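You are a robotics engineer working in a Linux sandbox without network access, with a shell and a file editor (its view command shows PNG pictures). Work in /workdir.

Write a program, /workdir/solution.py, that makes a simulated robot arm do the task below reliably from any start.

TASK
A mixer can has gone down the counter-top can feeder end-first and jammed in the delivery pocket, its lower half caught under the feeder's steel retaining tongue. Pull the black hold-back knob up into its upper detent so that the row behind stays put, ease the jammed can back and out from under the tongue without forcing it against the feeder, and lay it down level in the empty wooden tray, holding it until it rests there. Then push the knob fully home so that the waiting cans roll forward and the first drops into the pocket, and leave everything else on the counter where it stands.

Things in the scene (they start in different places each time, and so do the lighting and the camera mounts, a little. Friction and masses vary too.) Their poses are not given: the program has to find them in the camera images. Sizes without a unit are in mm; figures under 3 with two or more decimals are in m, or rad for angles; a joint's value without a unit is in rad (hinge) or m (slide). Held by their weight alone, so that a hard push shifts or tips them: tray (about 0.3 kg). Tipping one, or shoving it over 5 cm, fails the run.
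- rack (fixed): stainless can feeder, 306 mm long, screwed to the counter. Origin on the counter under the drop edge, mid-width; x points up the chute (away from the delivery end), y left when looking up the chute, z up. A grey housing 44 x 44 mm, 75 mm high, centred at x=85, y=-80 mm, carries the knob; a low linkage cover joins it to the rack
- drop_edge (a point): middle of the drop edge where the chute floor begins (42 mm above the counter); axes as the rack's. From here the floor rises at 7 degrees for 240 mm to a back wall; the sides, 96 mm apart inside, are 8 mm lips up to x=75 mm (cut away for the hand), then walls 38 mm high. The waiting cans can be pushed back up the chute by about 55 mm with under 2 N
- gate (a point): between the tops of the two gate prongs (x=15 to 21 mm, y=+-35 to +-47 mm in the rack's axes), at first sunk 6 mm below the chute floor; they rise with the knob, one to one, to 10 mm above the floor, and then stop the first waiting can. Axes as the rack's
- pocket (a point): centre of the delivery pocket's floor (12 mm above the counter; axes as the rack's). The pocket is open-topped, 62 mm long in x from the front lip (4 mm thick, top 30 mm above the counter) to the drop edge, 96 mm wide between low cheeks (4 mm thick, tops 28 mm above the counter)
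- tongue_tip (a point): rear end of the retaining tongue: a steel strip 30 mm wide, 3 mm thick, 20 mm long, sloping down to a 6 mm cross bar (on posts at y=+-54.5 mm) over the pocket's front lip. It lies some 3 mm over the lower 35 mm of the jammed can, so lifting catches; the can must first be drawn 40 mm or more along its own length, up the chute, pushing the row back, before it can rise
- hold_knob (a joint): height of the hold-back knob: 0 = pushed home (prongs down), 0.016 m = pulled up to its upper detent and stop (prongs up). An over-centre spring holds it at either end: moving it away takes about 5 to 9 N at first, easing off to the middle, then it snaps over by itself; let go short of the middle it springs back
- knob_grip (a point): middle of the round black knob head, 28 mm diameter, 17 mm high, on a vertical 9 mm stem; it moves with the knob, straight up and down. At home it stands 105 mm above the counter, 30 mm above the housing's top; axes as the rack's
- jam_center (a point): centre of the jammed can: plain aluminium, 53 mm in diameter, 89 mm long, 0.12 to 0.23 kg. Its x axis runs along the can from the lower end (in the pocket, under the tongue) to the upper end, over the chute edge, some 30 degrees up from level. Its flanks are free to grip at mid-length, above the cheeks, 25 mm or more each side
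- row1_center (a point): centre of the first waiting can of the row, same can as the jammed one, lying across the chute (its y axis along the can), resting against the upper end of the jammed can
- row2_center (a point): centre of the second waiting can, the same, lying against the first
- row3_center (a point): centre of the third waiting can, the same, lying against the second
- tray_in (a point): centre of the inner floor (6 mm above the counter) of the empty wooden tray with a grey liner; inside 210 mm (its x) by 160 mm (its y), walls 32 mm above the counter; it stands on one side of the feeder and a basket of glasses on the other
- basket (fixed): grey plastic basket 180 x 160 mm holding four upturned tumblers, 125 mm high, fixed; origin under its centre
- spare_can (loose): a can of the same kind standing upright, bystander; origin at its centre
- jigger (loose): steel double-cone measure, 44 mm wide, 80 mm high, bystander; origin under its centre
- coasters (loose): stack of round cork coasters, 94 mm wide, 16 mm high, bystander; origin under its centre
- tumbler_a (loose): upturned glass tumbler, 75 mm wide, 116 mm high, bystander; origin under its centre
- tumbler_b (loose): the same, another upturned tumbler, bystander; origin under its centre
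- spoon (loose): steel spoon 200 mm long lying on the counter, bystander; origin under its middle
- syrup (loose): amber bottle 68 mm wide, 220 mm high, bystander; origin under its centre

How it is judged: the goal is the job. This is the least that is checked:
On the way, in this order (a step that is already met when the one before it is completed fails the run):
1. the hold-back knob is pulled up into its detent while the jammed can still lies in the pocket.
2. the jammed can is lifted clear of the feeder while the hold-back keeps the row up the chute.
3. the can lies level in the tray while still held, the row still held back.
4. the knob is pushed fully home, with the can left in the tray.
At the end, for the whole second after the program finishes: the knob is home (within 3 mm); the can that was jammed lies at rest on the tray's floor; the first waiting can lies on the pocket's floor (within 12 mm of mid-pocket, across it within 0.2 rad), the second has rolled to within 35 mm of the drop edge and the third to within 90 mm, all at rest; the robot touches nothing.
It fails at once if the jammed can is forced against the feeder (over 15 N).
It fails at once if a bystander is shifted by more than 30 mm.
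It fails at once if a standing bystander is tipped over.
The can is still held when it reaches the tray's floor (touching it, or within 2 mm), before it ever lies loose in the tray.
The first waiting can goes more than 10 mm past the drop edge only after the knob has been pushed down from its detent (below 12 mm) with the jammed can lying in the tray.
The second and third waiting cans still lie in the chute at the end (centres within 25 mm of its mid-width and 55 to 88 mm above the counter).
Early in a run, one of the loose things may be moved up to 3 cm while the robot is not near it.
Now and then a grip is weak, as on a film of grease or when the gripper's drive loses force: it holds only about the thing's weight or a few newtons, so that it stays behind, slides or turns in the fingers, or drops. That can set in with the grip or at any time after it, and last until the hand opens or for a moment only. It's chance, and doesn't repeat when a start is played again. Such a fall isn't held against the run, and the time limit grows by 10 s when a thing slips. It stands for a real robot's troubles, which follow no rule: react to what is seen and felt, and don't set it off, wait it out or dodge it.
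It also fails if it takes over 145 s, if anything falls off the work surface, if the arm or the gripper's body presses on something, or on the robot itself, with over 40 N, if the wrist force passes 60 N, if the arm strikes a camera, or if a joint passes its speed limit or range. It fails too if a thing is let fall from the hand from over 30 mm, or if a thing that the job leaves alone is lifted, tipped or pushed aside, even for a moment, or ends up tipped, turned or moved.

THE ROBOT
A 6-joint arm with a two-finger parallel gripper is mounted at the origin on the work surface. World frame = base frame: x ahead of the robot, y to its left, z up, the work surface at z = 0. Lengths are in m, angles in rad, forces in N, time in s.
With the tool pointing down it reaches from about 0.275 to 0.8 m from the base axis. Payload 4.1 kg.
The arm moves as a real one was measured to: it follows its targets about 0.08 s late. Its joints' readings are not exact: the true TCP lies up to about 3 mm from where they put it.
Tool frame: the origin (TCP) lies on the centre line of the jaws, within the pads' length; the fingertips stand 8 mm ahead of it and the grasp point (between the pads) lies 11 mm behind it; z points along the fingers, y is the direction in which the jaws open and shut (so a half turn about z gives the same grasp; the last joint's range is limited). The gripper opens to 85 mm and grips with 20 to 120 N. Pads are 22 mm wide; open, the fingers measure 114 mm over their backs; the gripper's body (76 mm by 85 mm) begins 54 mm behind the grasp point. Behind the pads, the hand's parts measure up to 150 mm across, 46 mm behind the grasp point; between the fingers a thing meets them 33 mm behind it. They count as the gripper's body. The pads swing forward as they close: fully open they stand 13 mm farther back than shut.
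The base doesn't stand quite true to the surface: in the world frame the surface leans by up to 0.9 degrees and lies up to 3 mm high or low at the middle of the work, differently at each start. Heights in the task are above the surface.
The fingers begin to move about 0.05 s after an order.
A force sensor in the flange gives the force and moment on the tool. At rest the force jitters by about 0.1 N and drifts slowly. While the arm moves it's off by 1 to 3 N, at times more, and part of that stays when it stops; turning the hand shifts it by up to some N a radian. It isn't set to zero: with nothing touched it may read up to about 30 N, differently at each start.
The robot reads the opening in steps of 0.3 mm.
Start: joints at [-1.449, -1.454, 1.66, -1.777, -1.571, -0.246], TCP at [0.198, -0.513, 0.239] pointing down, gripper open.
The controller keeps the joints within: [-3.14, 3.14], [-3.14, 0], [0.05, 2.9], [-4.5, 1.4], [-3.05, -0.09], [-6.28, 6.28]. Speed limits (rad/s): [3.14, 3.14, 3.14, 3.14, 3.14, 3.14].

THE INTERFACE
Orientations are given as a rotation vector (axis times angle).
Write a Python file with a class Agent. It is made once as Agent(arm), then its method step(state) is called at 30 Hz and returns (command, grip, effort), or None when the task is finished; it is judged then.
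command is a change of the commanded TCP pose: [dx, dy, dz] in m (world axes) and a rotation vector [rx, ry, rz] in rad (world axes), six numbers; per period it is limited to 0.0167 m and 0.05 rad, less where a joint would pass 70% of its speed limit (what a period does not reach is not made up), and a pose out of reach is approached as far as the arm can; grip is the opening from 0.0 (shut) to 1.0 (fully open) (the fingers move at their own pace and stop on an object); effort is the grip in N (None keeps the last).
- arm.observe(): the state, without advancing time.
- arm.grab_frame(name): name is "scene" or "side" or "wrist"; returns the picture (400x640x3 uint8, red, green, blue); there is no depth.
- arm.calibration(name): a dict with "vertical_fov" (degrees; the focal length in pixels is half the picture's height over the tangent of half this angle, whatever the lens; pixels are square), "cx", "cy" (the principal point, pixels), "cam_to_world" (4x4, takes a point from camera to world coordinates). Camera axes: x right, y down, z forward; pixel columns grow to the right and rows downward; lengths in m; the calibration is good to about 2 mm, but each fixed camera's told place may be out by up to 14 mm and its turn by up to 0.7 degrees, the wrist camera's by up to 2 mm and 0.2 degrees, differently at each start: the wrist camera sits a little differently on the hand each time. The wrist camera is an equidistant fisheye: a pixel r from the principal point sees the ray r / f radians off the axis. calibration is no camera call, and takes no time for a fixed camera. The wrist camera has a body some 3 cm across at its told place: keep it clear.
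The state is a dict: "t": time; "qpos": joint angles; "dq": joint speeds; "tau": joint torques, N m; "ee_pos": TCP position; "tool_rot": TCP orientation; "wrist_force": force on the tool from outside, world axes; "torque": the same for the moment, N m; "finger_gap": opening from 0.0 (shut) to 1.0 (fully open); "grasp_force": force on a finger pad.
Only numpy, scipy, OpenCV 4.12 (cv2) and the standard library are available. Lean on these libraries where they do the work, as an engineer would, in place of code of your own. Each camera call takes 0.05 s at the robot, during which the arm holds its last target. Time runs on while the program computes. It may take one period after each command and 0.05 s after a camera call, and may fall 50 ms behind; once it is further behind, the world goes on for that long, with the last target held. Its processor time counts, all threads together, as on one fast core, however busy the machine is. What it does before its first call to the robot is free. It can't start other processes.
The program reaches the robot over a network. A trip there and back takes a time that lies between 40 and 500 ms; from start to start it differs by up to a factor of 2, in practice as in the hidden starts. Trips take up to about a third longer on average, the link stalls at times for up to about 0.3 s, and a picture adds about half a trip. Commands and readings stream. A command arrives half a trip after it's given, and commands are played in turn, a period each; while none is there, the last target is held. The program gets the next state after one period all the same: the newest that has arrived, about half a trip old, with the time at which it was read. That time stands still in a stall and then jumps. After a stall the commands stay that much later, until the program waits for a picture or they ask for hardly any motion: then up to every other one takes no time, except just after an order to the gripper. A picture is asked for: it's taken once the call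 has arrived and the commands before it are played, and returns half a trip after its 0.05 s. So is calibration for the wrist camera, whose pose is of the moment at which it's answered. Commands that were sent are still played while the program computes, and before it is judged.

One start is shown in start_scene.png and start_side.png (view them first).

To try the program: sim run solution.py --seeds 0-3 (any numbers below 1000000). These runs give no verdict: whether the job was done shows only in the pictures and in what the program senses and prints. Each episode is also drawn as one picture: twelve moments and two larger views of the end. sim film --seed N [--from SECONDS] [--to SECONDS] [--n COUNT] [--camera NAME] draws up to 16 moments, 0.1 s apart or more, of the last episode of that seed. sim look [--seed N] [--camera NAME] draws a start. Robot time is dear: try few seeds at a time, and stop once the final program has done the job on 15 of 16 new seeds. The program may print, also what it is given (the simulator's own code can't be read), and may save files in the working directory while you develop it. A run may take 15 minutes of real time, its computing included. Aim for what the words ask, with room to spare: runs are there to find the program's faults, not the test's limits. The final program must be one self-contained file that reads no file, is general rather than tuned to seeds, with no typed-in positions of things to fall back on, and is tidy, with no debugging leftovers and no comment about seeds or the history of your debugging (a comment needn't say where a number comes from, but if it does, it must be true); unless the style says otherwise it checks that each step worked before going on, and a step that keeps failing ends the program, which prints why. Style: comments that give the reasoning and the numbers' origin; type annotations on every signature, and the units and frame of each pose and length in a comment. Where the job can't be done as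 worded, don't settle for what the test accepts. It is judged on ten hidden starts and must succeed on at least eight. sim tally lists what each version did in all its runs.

```bash
cd /workdir; ls -la; sim --help; nproc; python3 -c "import cv2,scipy,numpy;print(cv2.__version__,scipy.__version__,numpy.__version__)"
```

View /workdir/start_scene.png

View /workdir/start_side.png

```text
total 684
drwxr-xr-x  3 agent agent   4096 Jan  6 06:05 .
drwxr-xr-x 23 root  root    4096 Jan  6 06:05 ..
drwxr-xr-x  2 agent agent   4096 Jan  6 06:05 pics
-rw-r--r--  1 agent agent 361374 Jan  1  1970 start_scene.png
-rw-r--r--  1 agent agent 323205 Jan  1  1970 start_side.png
usage: sim [-h] {run,look,film,tally} ...

positional arguments:
  {run,look,film,tally}

options:
  -h, --help            show this help message and exit
4
4.12.0 1.16.1 2.3.5
```

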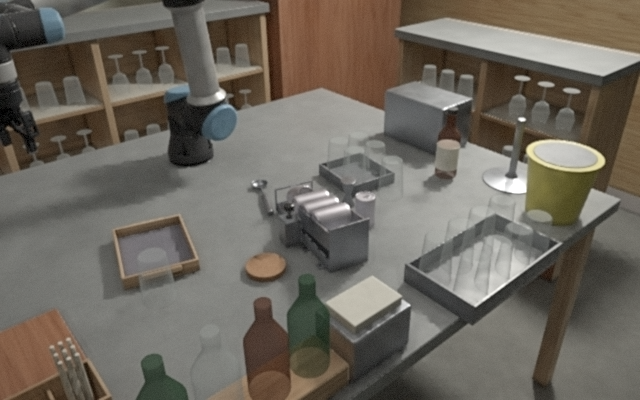

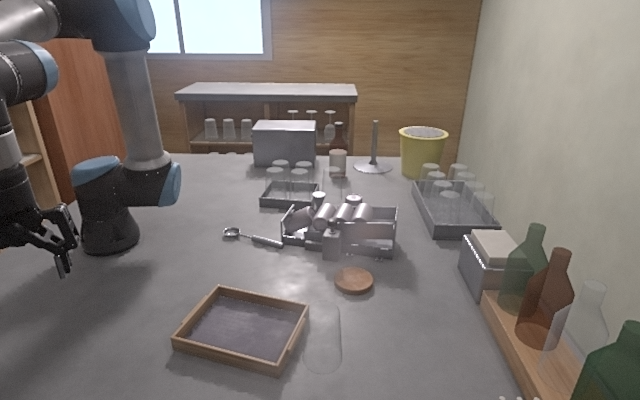

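```bash
cd /workdir; for c in run look film tally; do sim $c --help; done; ls pics; for s in 1 2 3 4 5 6; do sim look --seed $s; done; ls pics
```

```text
usage: sim run [-h] [--seeds SEEDS] [--film] program

positional arguments:
  program

options:
  -h, --help     show this help message and exit
  --seeds SEEDS
  --film
usage: sim look [-h] [--seed SEED] [--camera CAMERA]

options:
  -h, --help       show this help message and exit
  --seed SEED
  --camera CAMERA
usage: sim film [-h] [--seed SEED] [--from START] [--to STOP] [--n N]
                [--camera CAMERA]

options:
  -h, --help       show this help message and exit
  --seed SEED
  --from START
  --to STOP
  --n N
  --camera CAMERA
usage: sim tally [-h] [program]

positional arguments:
  program

options:
  -h, --help  show this help message and exit
picture: /workdir/pics/look_1.png
picture: /workdir/pics/look_2.png
picture: /workdir/pics/look_3.png
picture: /workdir/pics/look_4.png
picture: /workdir/pics/look_5.png
picture: /workdir/pics/look_6.png
look_1.png
look_2.png
look_3.png
look_4.png
look_5.png
look_6.png
```

```bash
cd /workdir; python3 -c "
import cv2,numpy as np
I=[cv2.imread(f'pics/look_{i}.png') for i in range(1,7)]
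print(I[0].shape)
cv2.imwrite('m.png',np.vstack([np.hstack(I[i:i+2]) for i in (0,2,4)]))"
```

View /workdir/m.png

```text
(400, 640, 3)
```

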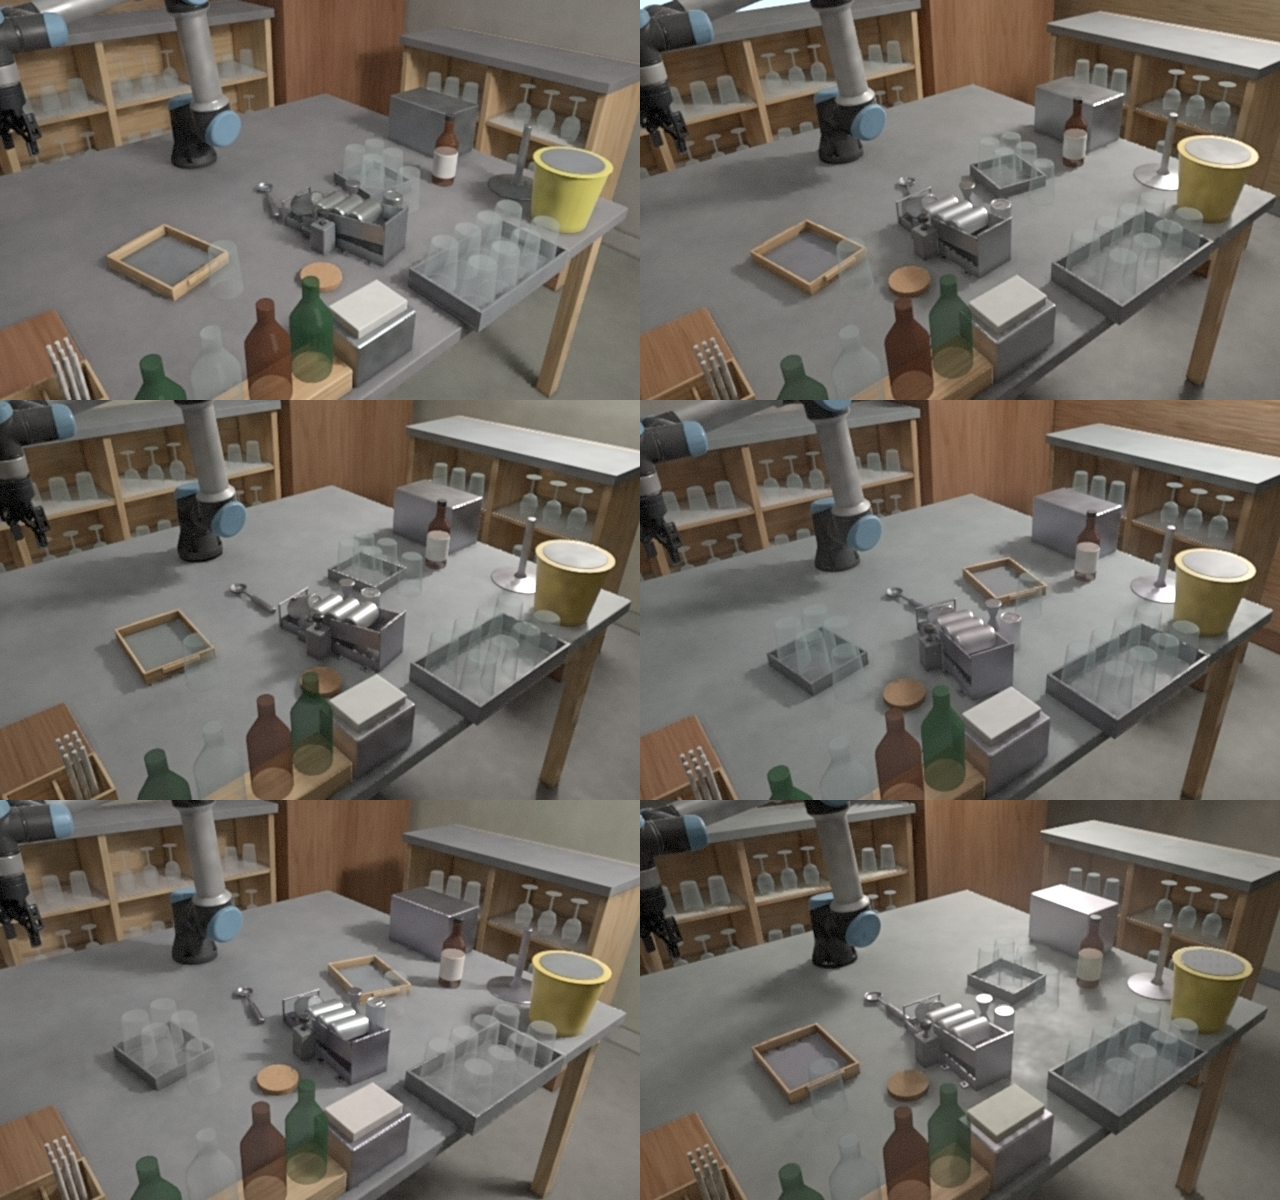

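```bash
cd /workdir; mkdir -p d; cat > ex0.py <<'E'
import numpy as np, cv2, pickle, time
from scipy.spatial.transform import Rotation as R
np.set_printoptions(precision=4,suppress=True)
class Agent:
    def __init__(s,arm):
        s.arm=arm; s.g=s.run(); s.st=arm.observe(); print(s.st)
        s.p=np.array(s.st['ee_pos']); s.R=R.from_rotvec(s.st['tool_rot']); s.rec=[]
    def step(s,st):
        s.st=st
        return next(s.g,None)
    def move(s,p,Rr,T):
        n=int(T*30); p0=s.p.copy(); R0=s.R; rv=(Rr*R0.inv()).as_rotvec()
        for i in range(1,n+1):
            u=i/n; u=u*u*(3-2*u)
            q=p0+u*(np.array(p)-p0); Q=R.from_rotvec(rv*u)*R0
            c=np.r_[q-s.p,(Q*s.R.inv()).as_rotvec()]; s.p=q; s.R=Q
            yield c,1.0,None
        for i in range(15): yield np.zeros(6),1.0,None
    def snap(s,n):
        t=s.arm.observe()['t']
        im=s.arm.grab_frame(n); c=s.arm.calibration(n); st=s.arm.observe()
        s.rec.append((n,im,c,st)); print(n,t,st['t'],c,st['ee_pos'],st['qpos'],s.p)
    def run(s):
        for n in ('scene','side','wrist'): s.snap(n)
        print(s.R.as_matrix())
        R0=s.R
        down=lambda a:R.from_euler('z',a)*R.from_euler('x',np.pi)
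        yield from s.move([.42,-.25,.33],down(np.pi/2*np.sign(R0.as_matrix()[1,0])),2.5); s.snap('wrist')
        yield from s.move([.5,0,.33],s.R,1.5); s.snap('wrist')
        yield from s.move([.5,0,.22],s.R,1.5); s.snap('wrist')
        pickle.dump(s.rec,open('d/ex0.pk','wb'))
E
sim run ex0.py --seeds 1
python3 -c "
import pickle,cv2,numpy as np
r=pickle.load(open('d/ex0.pk','rb'))
I=[x[1][...,::-1] for x in r]
cv2.imwrite('m.png',np.vstack([np.hstack(I[i:i+2]) for i in (0,2,4)]))"
```

View /workdir/m.png

```text
seed 1: ran (13.74 s)
  peaks (forces smoothed over 0.04 s; joint_speed as a share of its limit): {'wrist_N': 2.33, 'joint_speed': 0.19}
  printed:
    {'t': 0.0, 'qpos': array([-1.4491, -1.4535,  1.66  , -1.7773, -1.5708, -0.2461]), 'dq': array([-0.0003,  0.0004, -0.0015,  0.    ,  0.0024,  0.0015]), 'tau': array([  0.3784, -27.8769, -22.6471,  -2.5448,   0.0571,   0.0304]), 'ee_pos': array([ 0.1978, -0.5132,  0.2393]), 'tool_rot': array([ 2.5902, -1.7778, -0.    ]), 'wrist_force': array([ 1.3475, -8.7917, -3.9619]), 'torque': array([0.0345, 0.008 , 0.015 ]), 'grasp_force': 0.0, 'finger_gap': 1.0013348946135832}
    scene 0.0 0.425 {'vertical_fov': 41.41601366176055, 'cx': 329.34681681815715, 'cy': 192.33897456117663, 'cam_to_world': array([[ 0.6423,  0.3589, -0.6772,  1.5343],
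           [ 0.7664, -0.2973,  0.5694, -0.6965],
           [ 0.003 , -0.8848, -0.466 ,  0.7293],
           [ 0.    ,  0.    ,  0.    ,  1.    ]])} [ 0.1978 -0.5132  0.2393] [-1.4491 -1.4535  1.66   -1.7773 -1.5708 -0.2461] [ 0.1978 -0.5132  0.2393]
    side 0.425 1.0917 {'vertical_fov': 54.368147721892946, 'cx': 318.815170374705, 'cy': 198.85462470812186, 'cam_to_world': array([[ 0.9992, -0.0378, -0.0155,  0.6141],
           [-0.0027, -0.4382,  0.8989, -0.9376],
           [-0.0408, -0.8981, -0.4379,  0.5823],
           [ 0.    ,  0.    ,  0.    ,  1.    ]])} [ 0.1978 -0.5132  0.2393] [-1.4491 -1.4535  1.66   -1.7773 -1.5708 -0.2461] [ 0.1978 -0.5132  0.2393]
    wrist 1.0917 2.1417 {'vertical_fov': 65.70646984690485, 'cx': 315.9697962757664, 'cy': 198.42795443471627, 'cam_to_world': array([[-0.9329, -0.3423, -0.1121,  0.2162],
           [-0.3602,  0.8872,  0.2885, -0.592 ],
           [ 0.0007,  0.3095, -0.9509,  0.3755],
           [ 0.    ,  0.    ,  0.    ,  1.    ]])} [ 0.1978 -0.5132  0.2393] [-1.4491 -1.4535  1.66   -1.7773 -1.5708 -0.2461] [ 0.1978 -0.5132  0.2393]
    [[ 0.3596 -0.9331 -0.    ]
     [-0.9331 -0.3596 -0.    ]
     [ 0.      0.     -1.    ]]
    wrist 5.0833 6.1417 {'vertical_fov': 65.70646984690485, 'cx': 315.9697962757664, 'cy': 198.42795443471627, 'cam_to_world': array([[-1.    , -0.0004, -0.0008,  0.4088],
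           [-0.0007,  0.9509,  0.3095, -0.3302],
           [ 0.0007,  0.3095, -0.9509,  0.4662],
           [ 0.    ,  0.    ,  0.    ,  1.    ]])} [ 0.42 -0.25  0.33] [-0.8146 -1.6223  1.602  -1.5505 -1.5708  0.7562] [ 0.42 -0.25  0.33]
    wrist 8.1083 9.175 {'vertical_fov': 65.70646984690485, 'cx': 315.9697962757664, 'cy': 198.42795443471627, 'cam_to_world': array([[-1.    , -0.0004, -0.0008,  0.4888],
           [-0.0007,  0.9509,  0.3095, -0.0802],
           [ 0.0007,  0.3095, -0.9509,  0.4662],
           [ 0.    ,  0.    ,  0.    ,  1.    ]])} [ 0.5  -0.    0.33] [-0.2713 -1.5948  1.5757 -1.5516 -1.5708  1.2995] [0.5  0.   0.33]
    wrist 11.1583 12.25 {'vertical_fov': 65.70646984690485, 'cx': 315.9697962757664, 'cy': 198.42795443471627, 'cam_to_world': array([[-1.    , -0.0004, -0.0008,  0.4888],
           [-0.0007,  0.9509,  0.3095, -0.0802],
           [ 0.0007,  0.3095, -0.9509,  0.3562],
           [ 0.    ,  0.    ,  0.    ,  1.    ]])} [ 0.5  -0.    0.22] [-0.2713 -1.5629  1.8277 -1.8356 -1.5708  1.2995] [0.5  0.   0.22]
seed 1 drawn, picture: /workdir/pics/film_1_1.png
1 run
```

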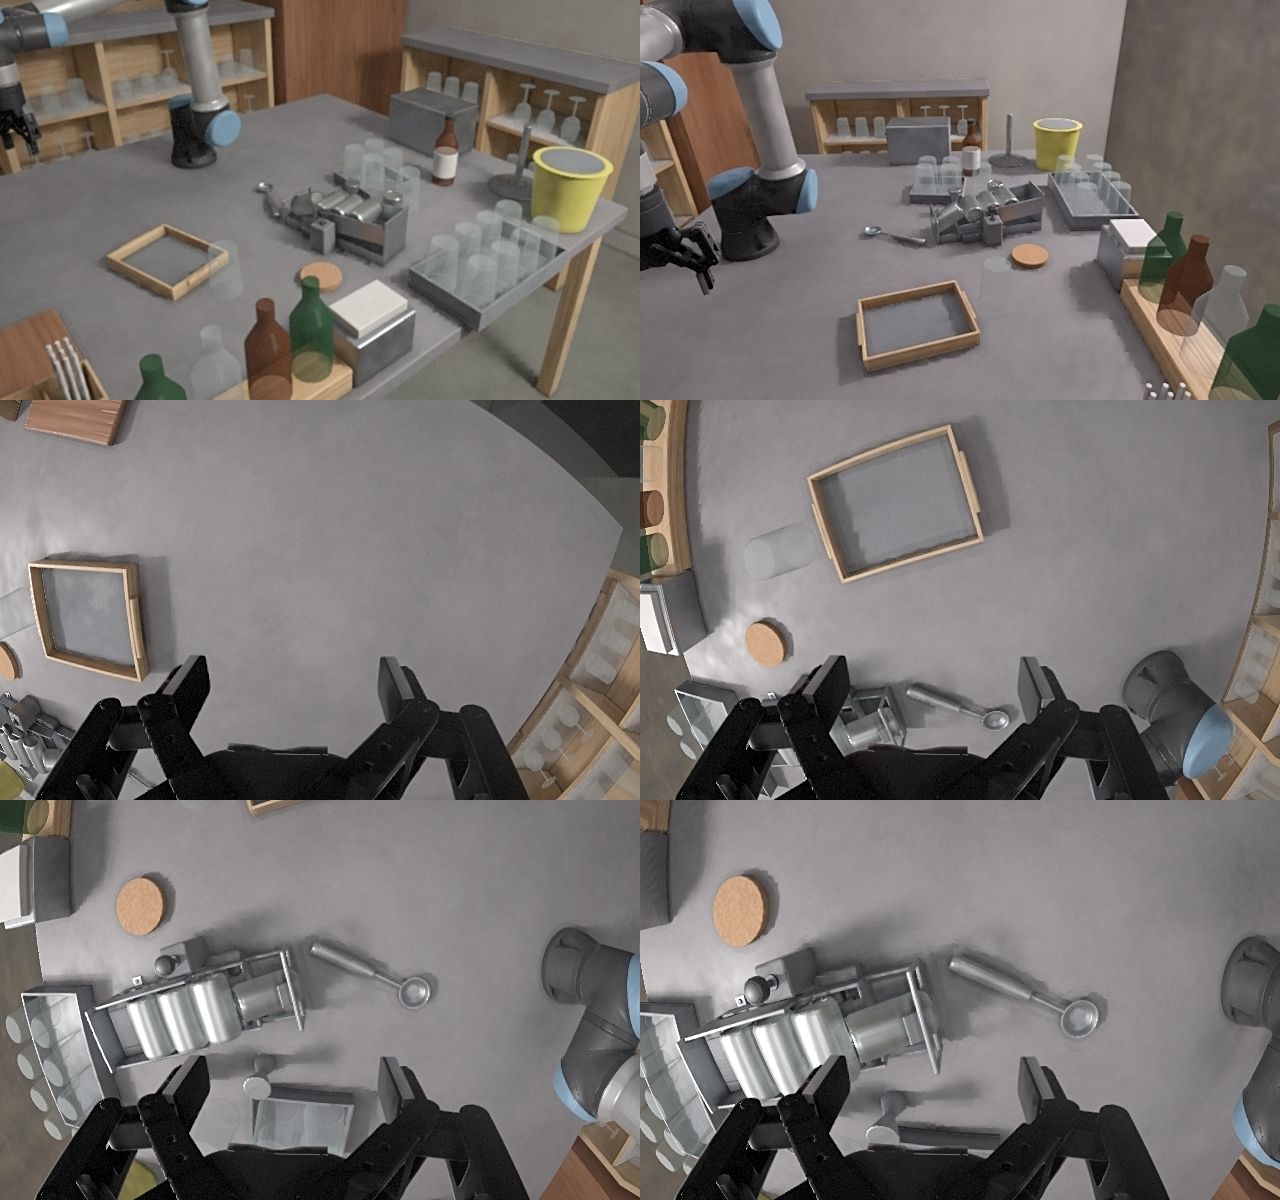

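```bash
cd /workdir; cat > lib.py <<'E'
import numpy as np, cv2, pickle
from scipy.spatial.transform import Rotation as R
np.set_printoptions(precision=4,suppress=True,linewidth=160)
def foc(c): return 200/np.tan(np.radians(c['vertical_fov'])/2)
def ray(c,uv):
    d=np.array(uv,float)-[c['cx'],c['cy']]; r=np.linalg.norm(d); th=r/foc(c)
    return c['cam_to_world'][:3,:3]@np.r_[d/r*np.sin(th),np.cos(th)]
def hit(c,uv,z):
    d=ray(c,uv); o=c['cam_to_world'][:3,3]; return o+d*(z-o[2])/d[2]
def proj(c,P):
    T=c['cam_to_world']; q=(P-T[:3,3])@T[:3,:3]; r=np.hypot(q[...,0],q[...,1])+1e-12; k=foc(c)*np.arctan2(r,q[...,2])/r
    return np.stack([c['cx']+k*q[...,0],c['cy']+k*q[...,1]],-1)
E
python3 -c "
from lib import *
r=pickle.load(open('d/ex0.pk','rb'))
for n,im,c,st in r[2:]:
    T=np.eye(4);T[:3,:3]=R.from_rotvec(st['tool_rot']).as_matrix();T[:3,3]=st['ee_pos']
    print((np.linalg.inv(T)@c['cam_to_world'])[:3].ravel())
c=r[5][2]
print(hit(c,(117,190),.105),hit(c,(277,163),.07),hit(c,(298,270),.07))
"
```

```text
[ 0.0007 -0.9509 -0.3095  0.0802  1.      0.0004  0.0008  0.0112 -0.0007 -0.3095  0.9509 -0.1362]
[ 0.0007 -0.9509 -0.3095  0.0802  1.      0.0004  0.0008  0.0112 -0.0007 -0.3095  0.9509 -0.1362]
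[ 0.0007 -0.9509 -0.3095  0.0802  1.      0.0004  0.0008  0.0112 -0.0007 -0.3095  0.9509 -0.1362]
[ 0.0007 -0.9509 -0.3095  0.0802  1.      0.0004  0.0008  0.0112 -0.0007 -0.3095  0.9509 -0.1362]
[ 0.6842 -0.0071  0.105 ] [ 0.5254 -0.0223  0.07  ] [0.5078 0.0937 0.07  ]
```

```bash
cd /workdir; python3 - <<'E'
s=open('ex0.py').read()
i=s.index("    def snap")
s=s[:i]+'''    def snap(s,n):
        im=s.arm.grab_frame(n); c=s.arm.calibration(n); st=s.arm.observe()
        s.rec.append((n,im,c,st))
    def run(s):
        down=lambda a,t=0:R.from_euler('z',a)*R.from_euler('y',t)*R.from_euler('x',np.pi)
        Y=0.2; O=np.array([.582,.047,0]); W=lambda *p:O+R.from_euler('z',Y).apply(p)
        yield from s.move([.42,-.25,.33],down(-np.pi/2),2)
        for p,r,T in [(W(0,.03,.2),down(Y-np.pi/2),2),(W(.085,-.03,.17),down(Y-np.pi/2),1),(W(-.02,-.06,.16),down(Y-np.pi/2,-.4),1.5),
            (W(.06,0,.2),down(Y-np.pi),2),(W(-.03,0,.16),down(Y-np.pi,.0),1),(W(-.06,0,.14),down(Y-np.pi,.52),1.5),
            (W(0,-.03,.2),down(Y-1.5*np.pi),2.5),(W(-.04,0,.19),down(Y),6)]:
            yield from s.move(p,r,T); s.snap('wrist')
        pickle.dump(s.rec,open('d/ex1.pk','wb'))
'''
s=s.replace("(W(-.04,0,.19),down(Y),6)","(W(0,0,.25),down(Y-.8*np.pi),2),(W(-.04,0,.19),down(Y),3)").replace("; print(s.st)","")
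open('ex1.py','w').write(s)
E
sim run ex1.py --seeds 1
python3 -c "
import pickle,cv2,numpy as np
r=pickle.load(open('d/ex1.pk','rb'))
I=[x[1][...,::-1] for x in r]
cv2.imwrite('m.png',np.vstack([np.hstack(I[i:i+3]) for i in (0,3,6)]))"
```

View /workdir/m.png

```text
seed 1: ran (34.45 s)
  peaks (forces smoothed over 0.04 s; joint_speed as a share of its limit): {'wrist_N': 2.75, 'joint_speed': 0.46}
seed 1 drawn, picture: /workdir/pics/film_2_1.png
1 run
```

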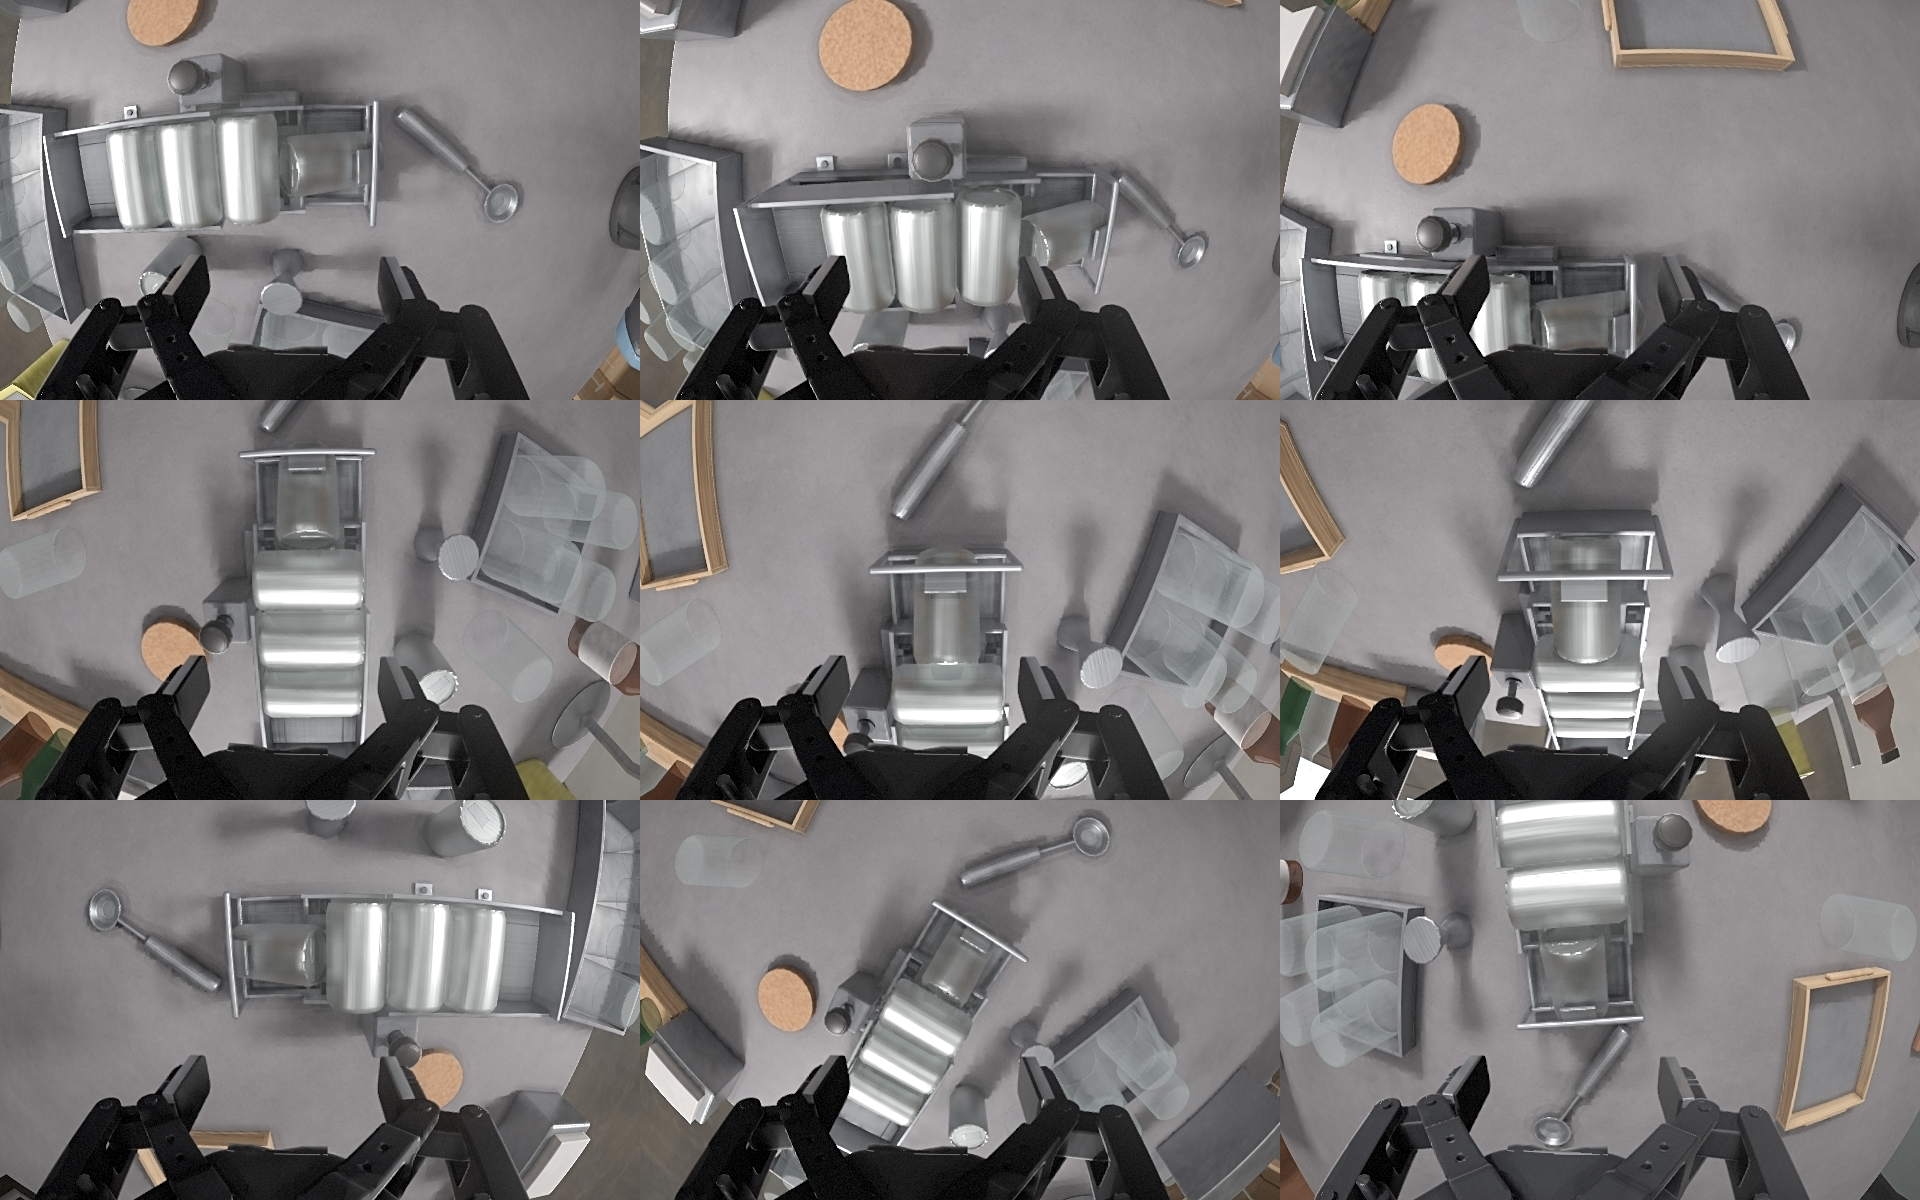

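```bash
cd /workdir; python3 -c "
import pickle,cv2,numpy as np
r=pickle.load(open('d/ex1.pk','rb'))
I=[x[1][...,::-1] for x in r]
z=lambda i,x,y,w,h:cv2.resize(I[i][y:y+h,x:x+w],None,fx=4,fy=4,interpolation=cv2.INTER_CUBIC)
cv2.imwrite('m.png',np.vstack([z(0,20,40,400,210),z(1,80,100,400,210)]))
cv2.imwrite('m2.png',np.hstack([z(5,200,100,200,260),z(3,190,40,200,260)]))"
```

View /workdir/m.png

View /workdir/m2.png

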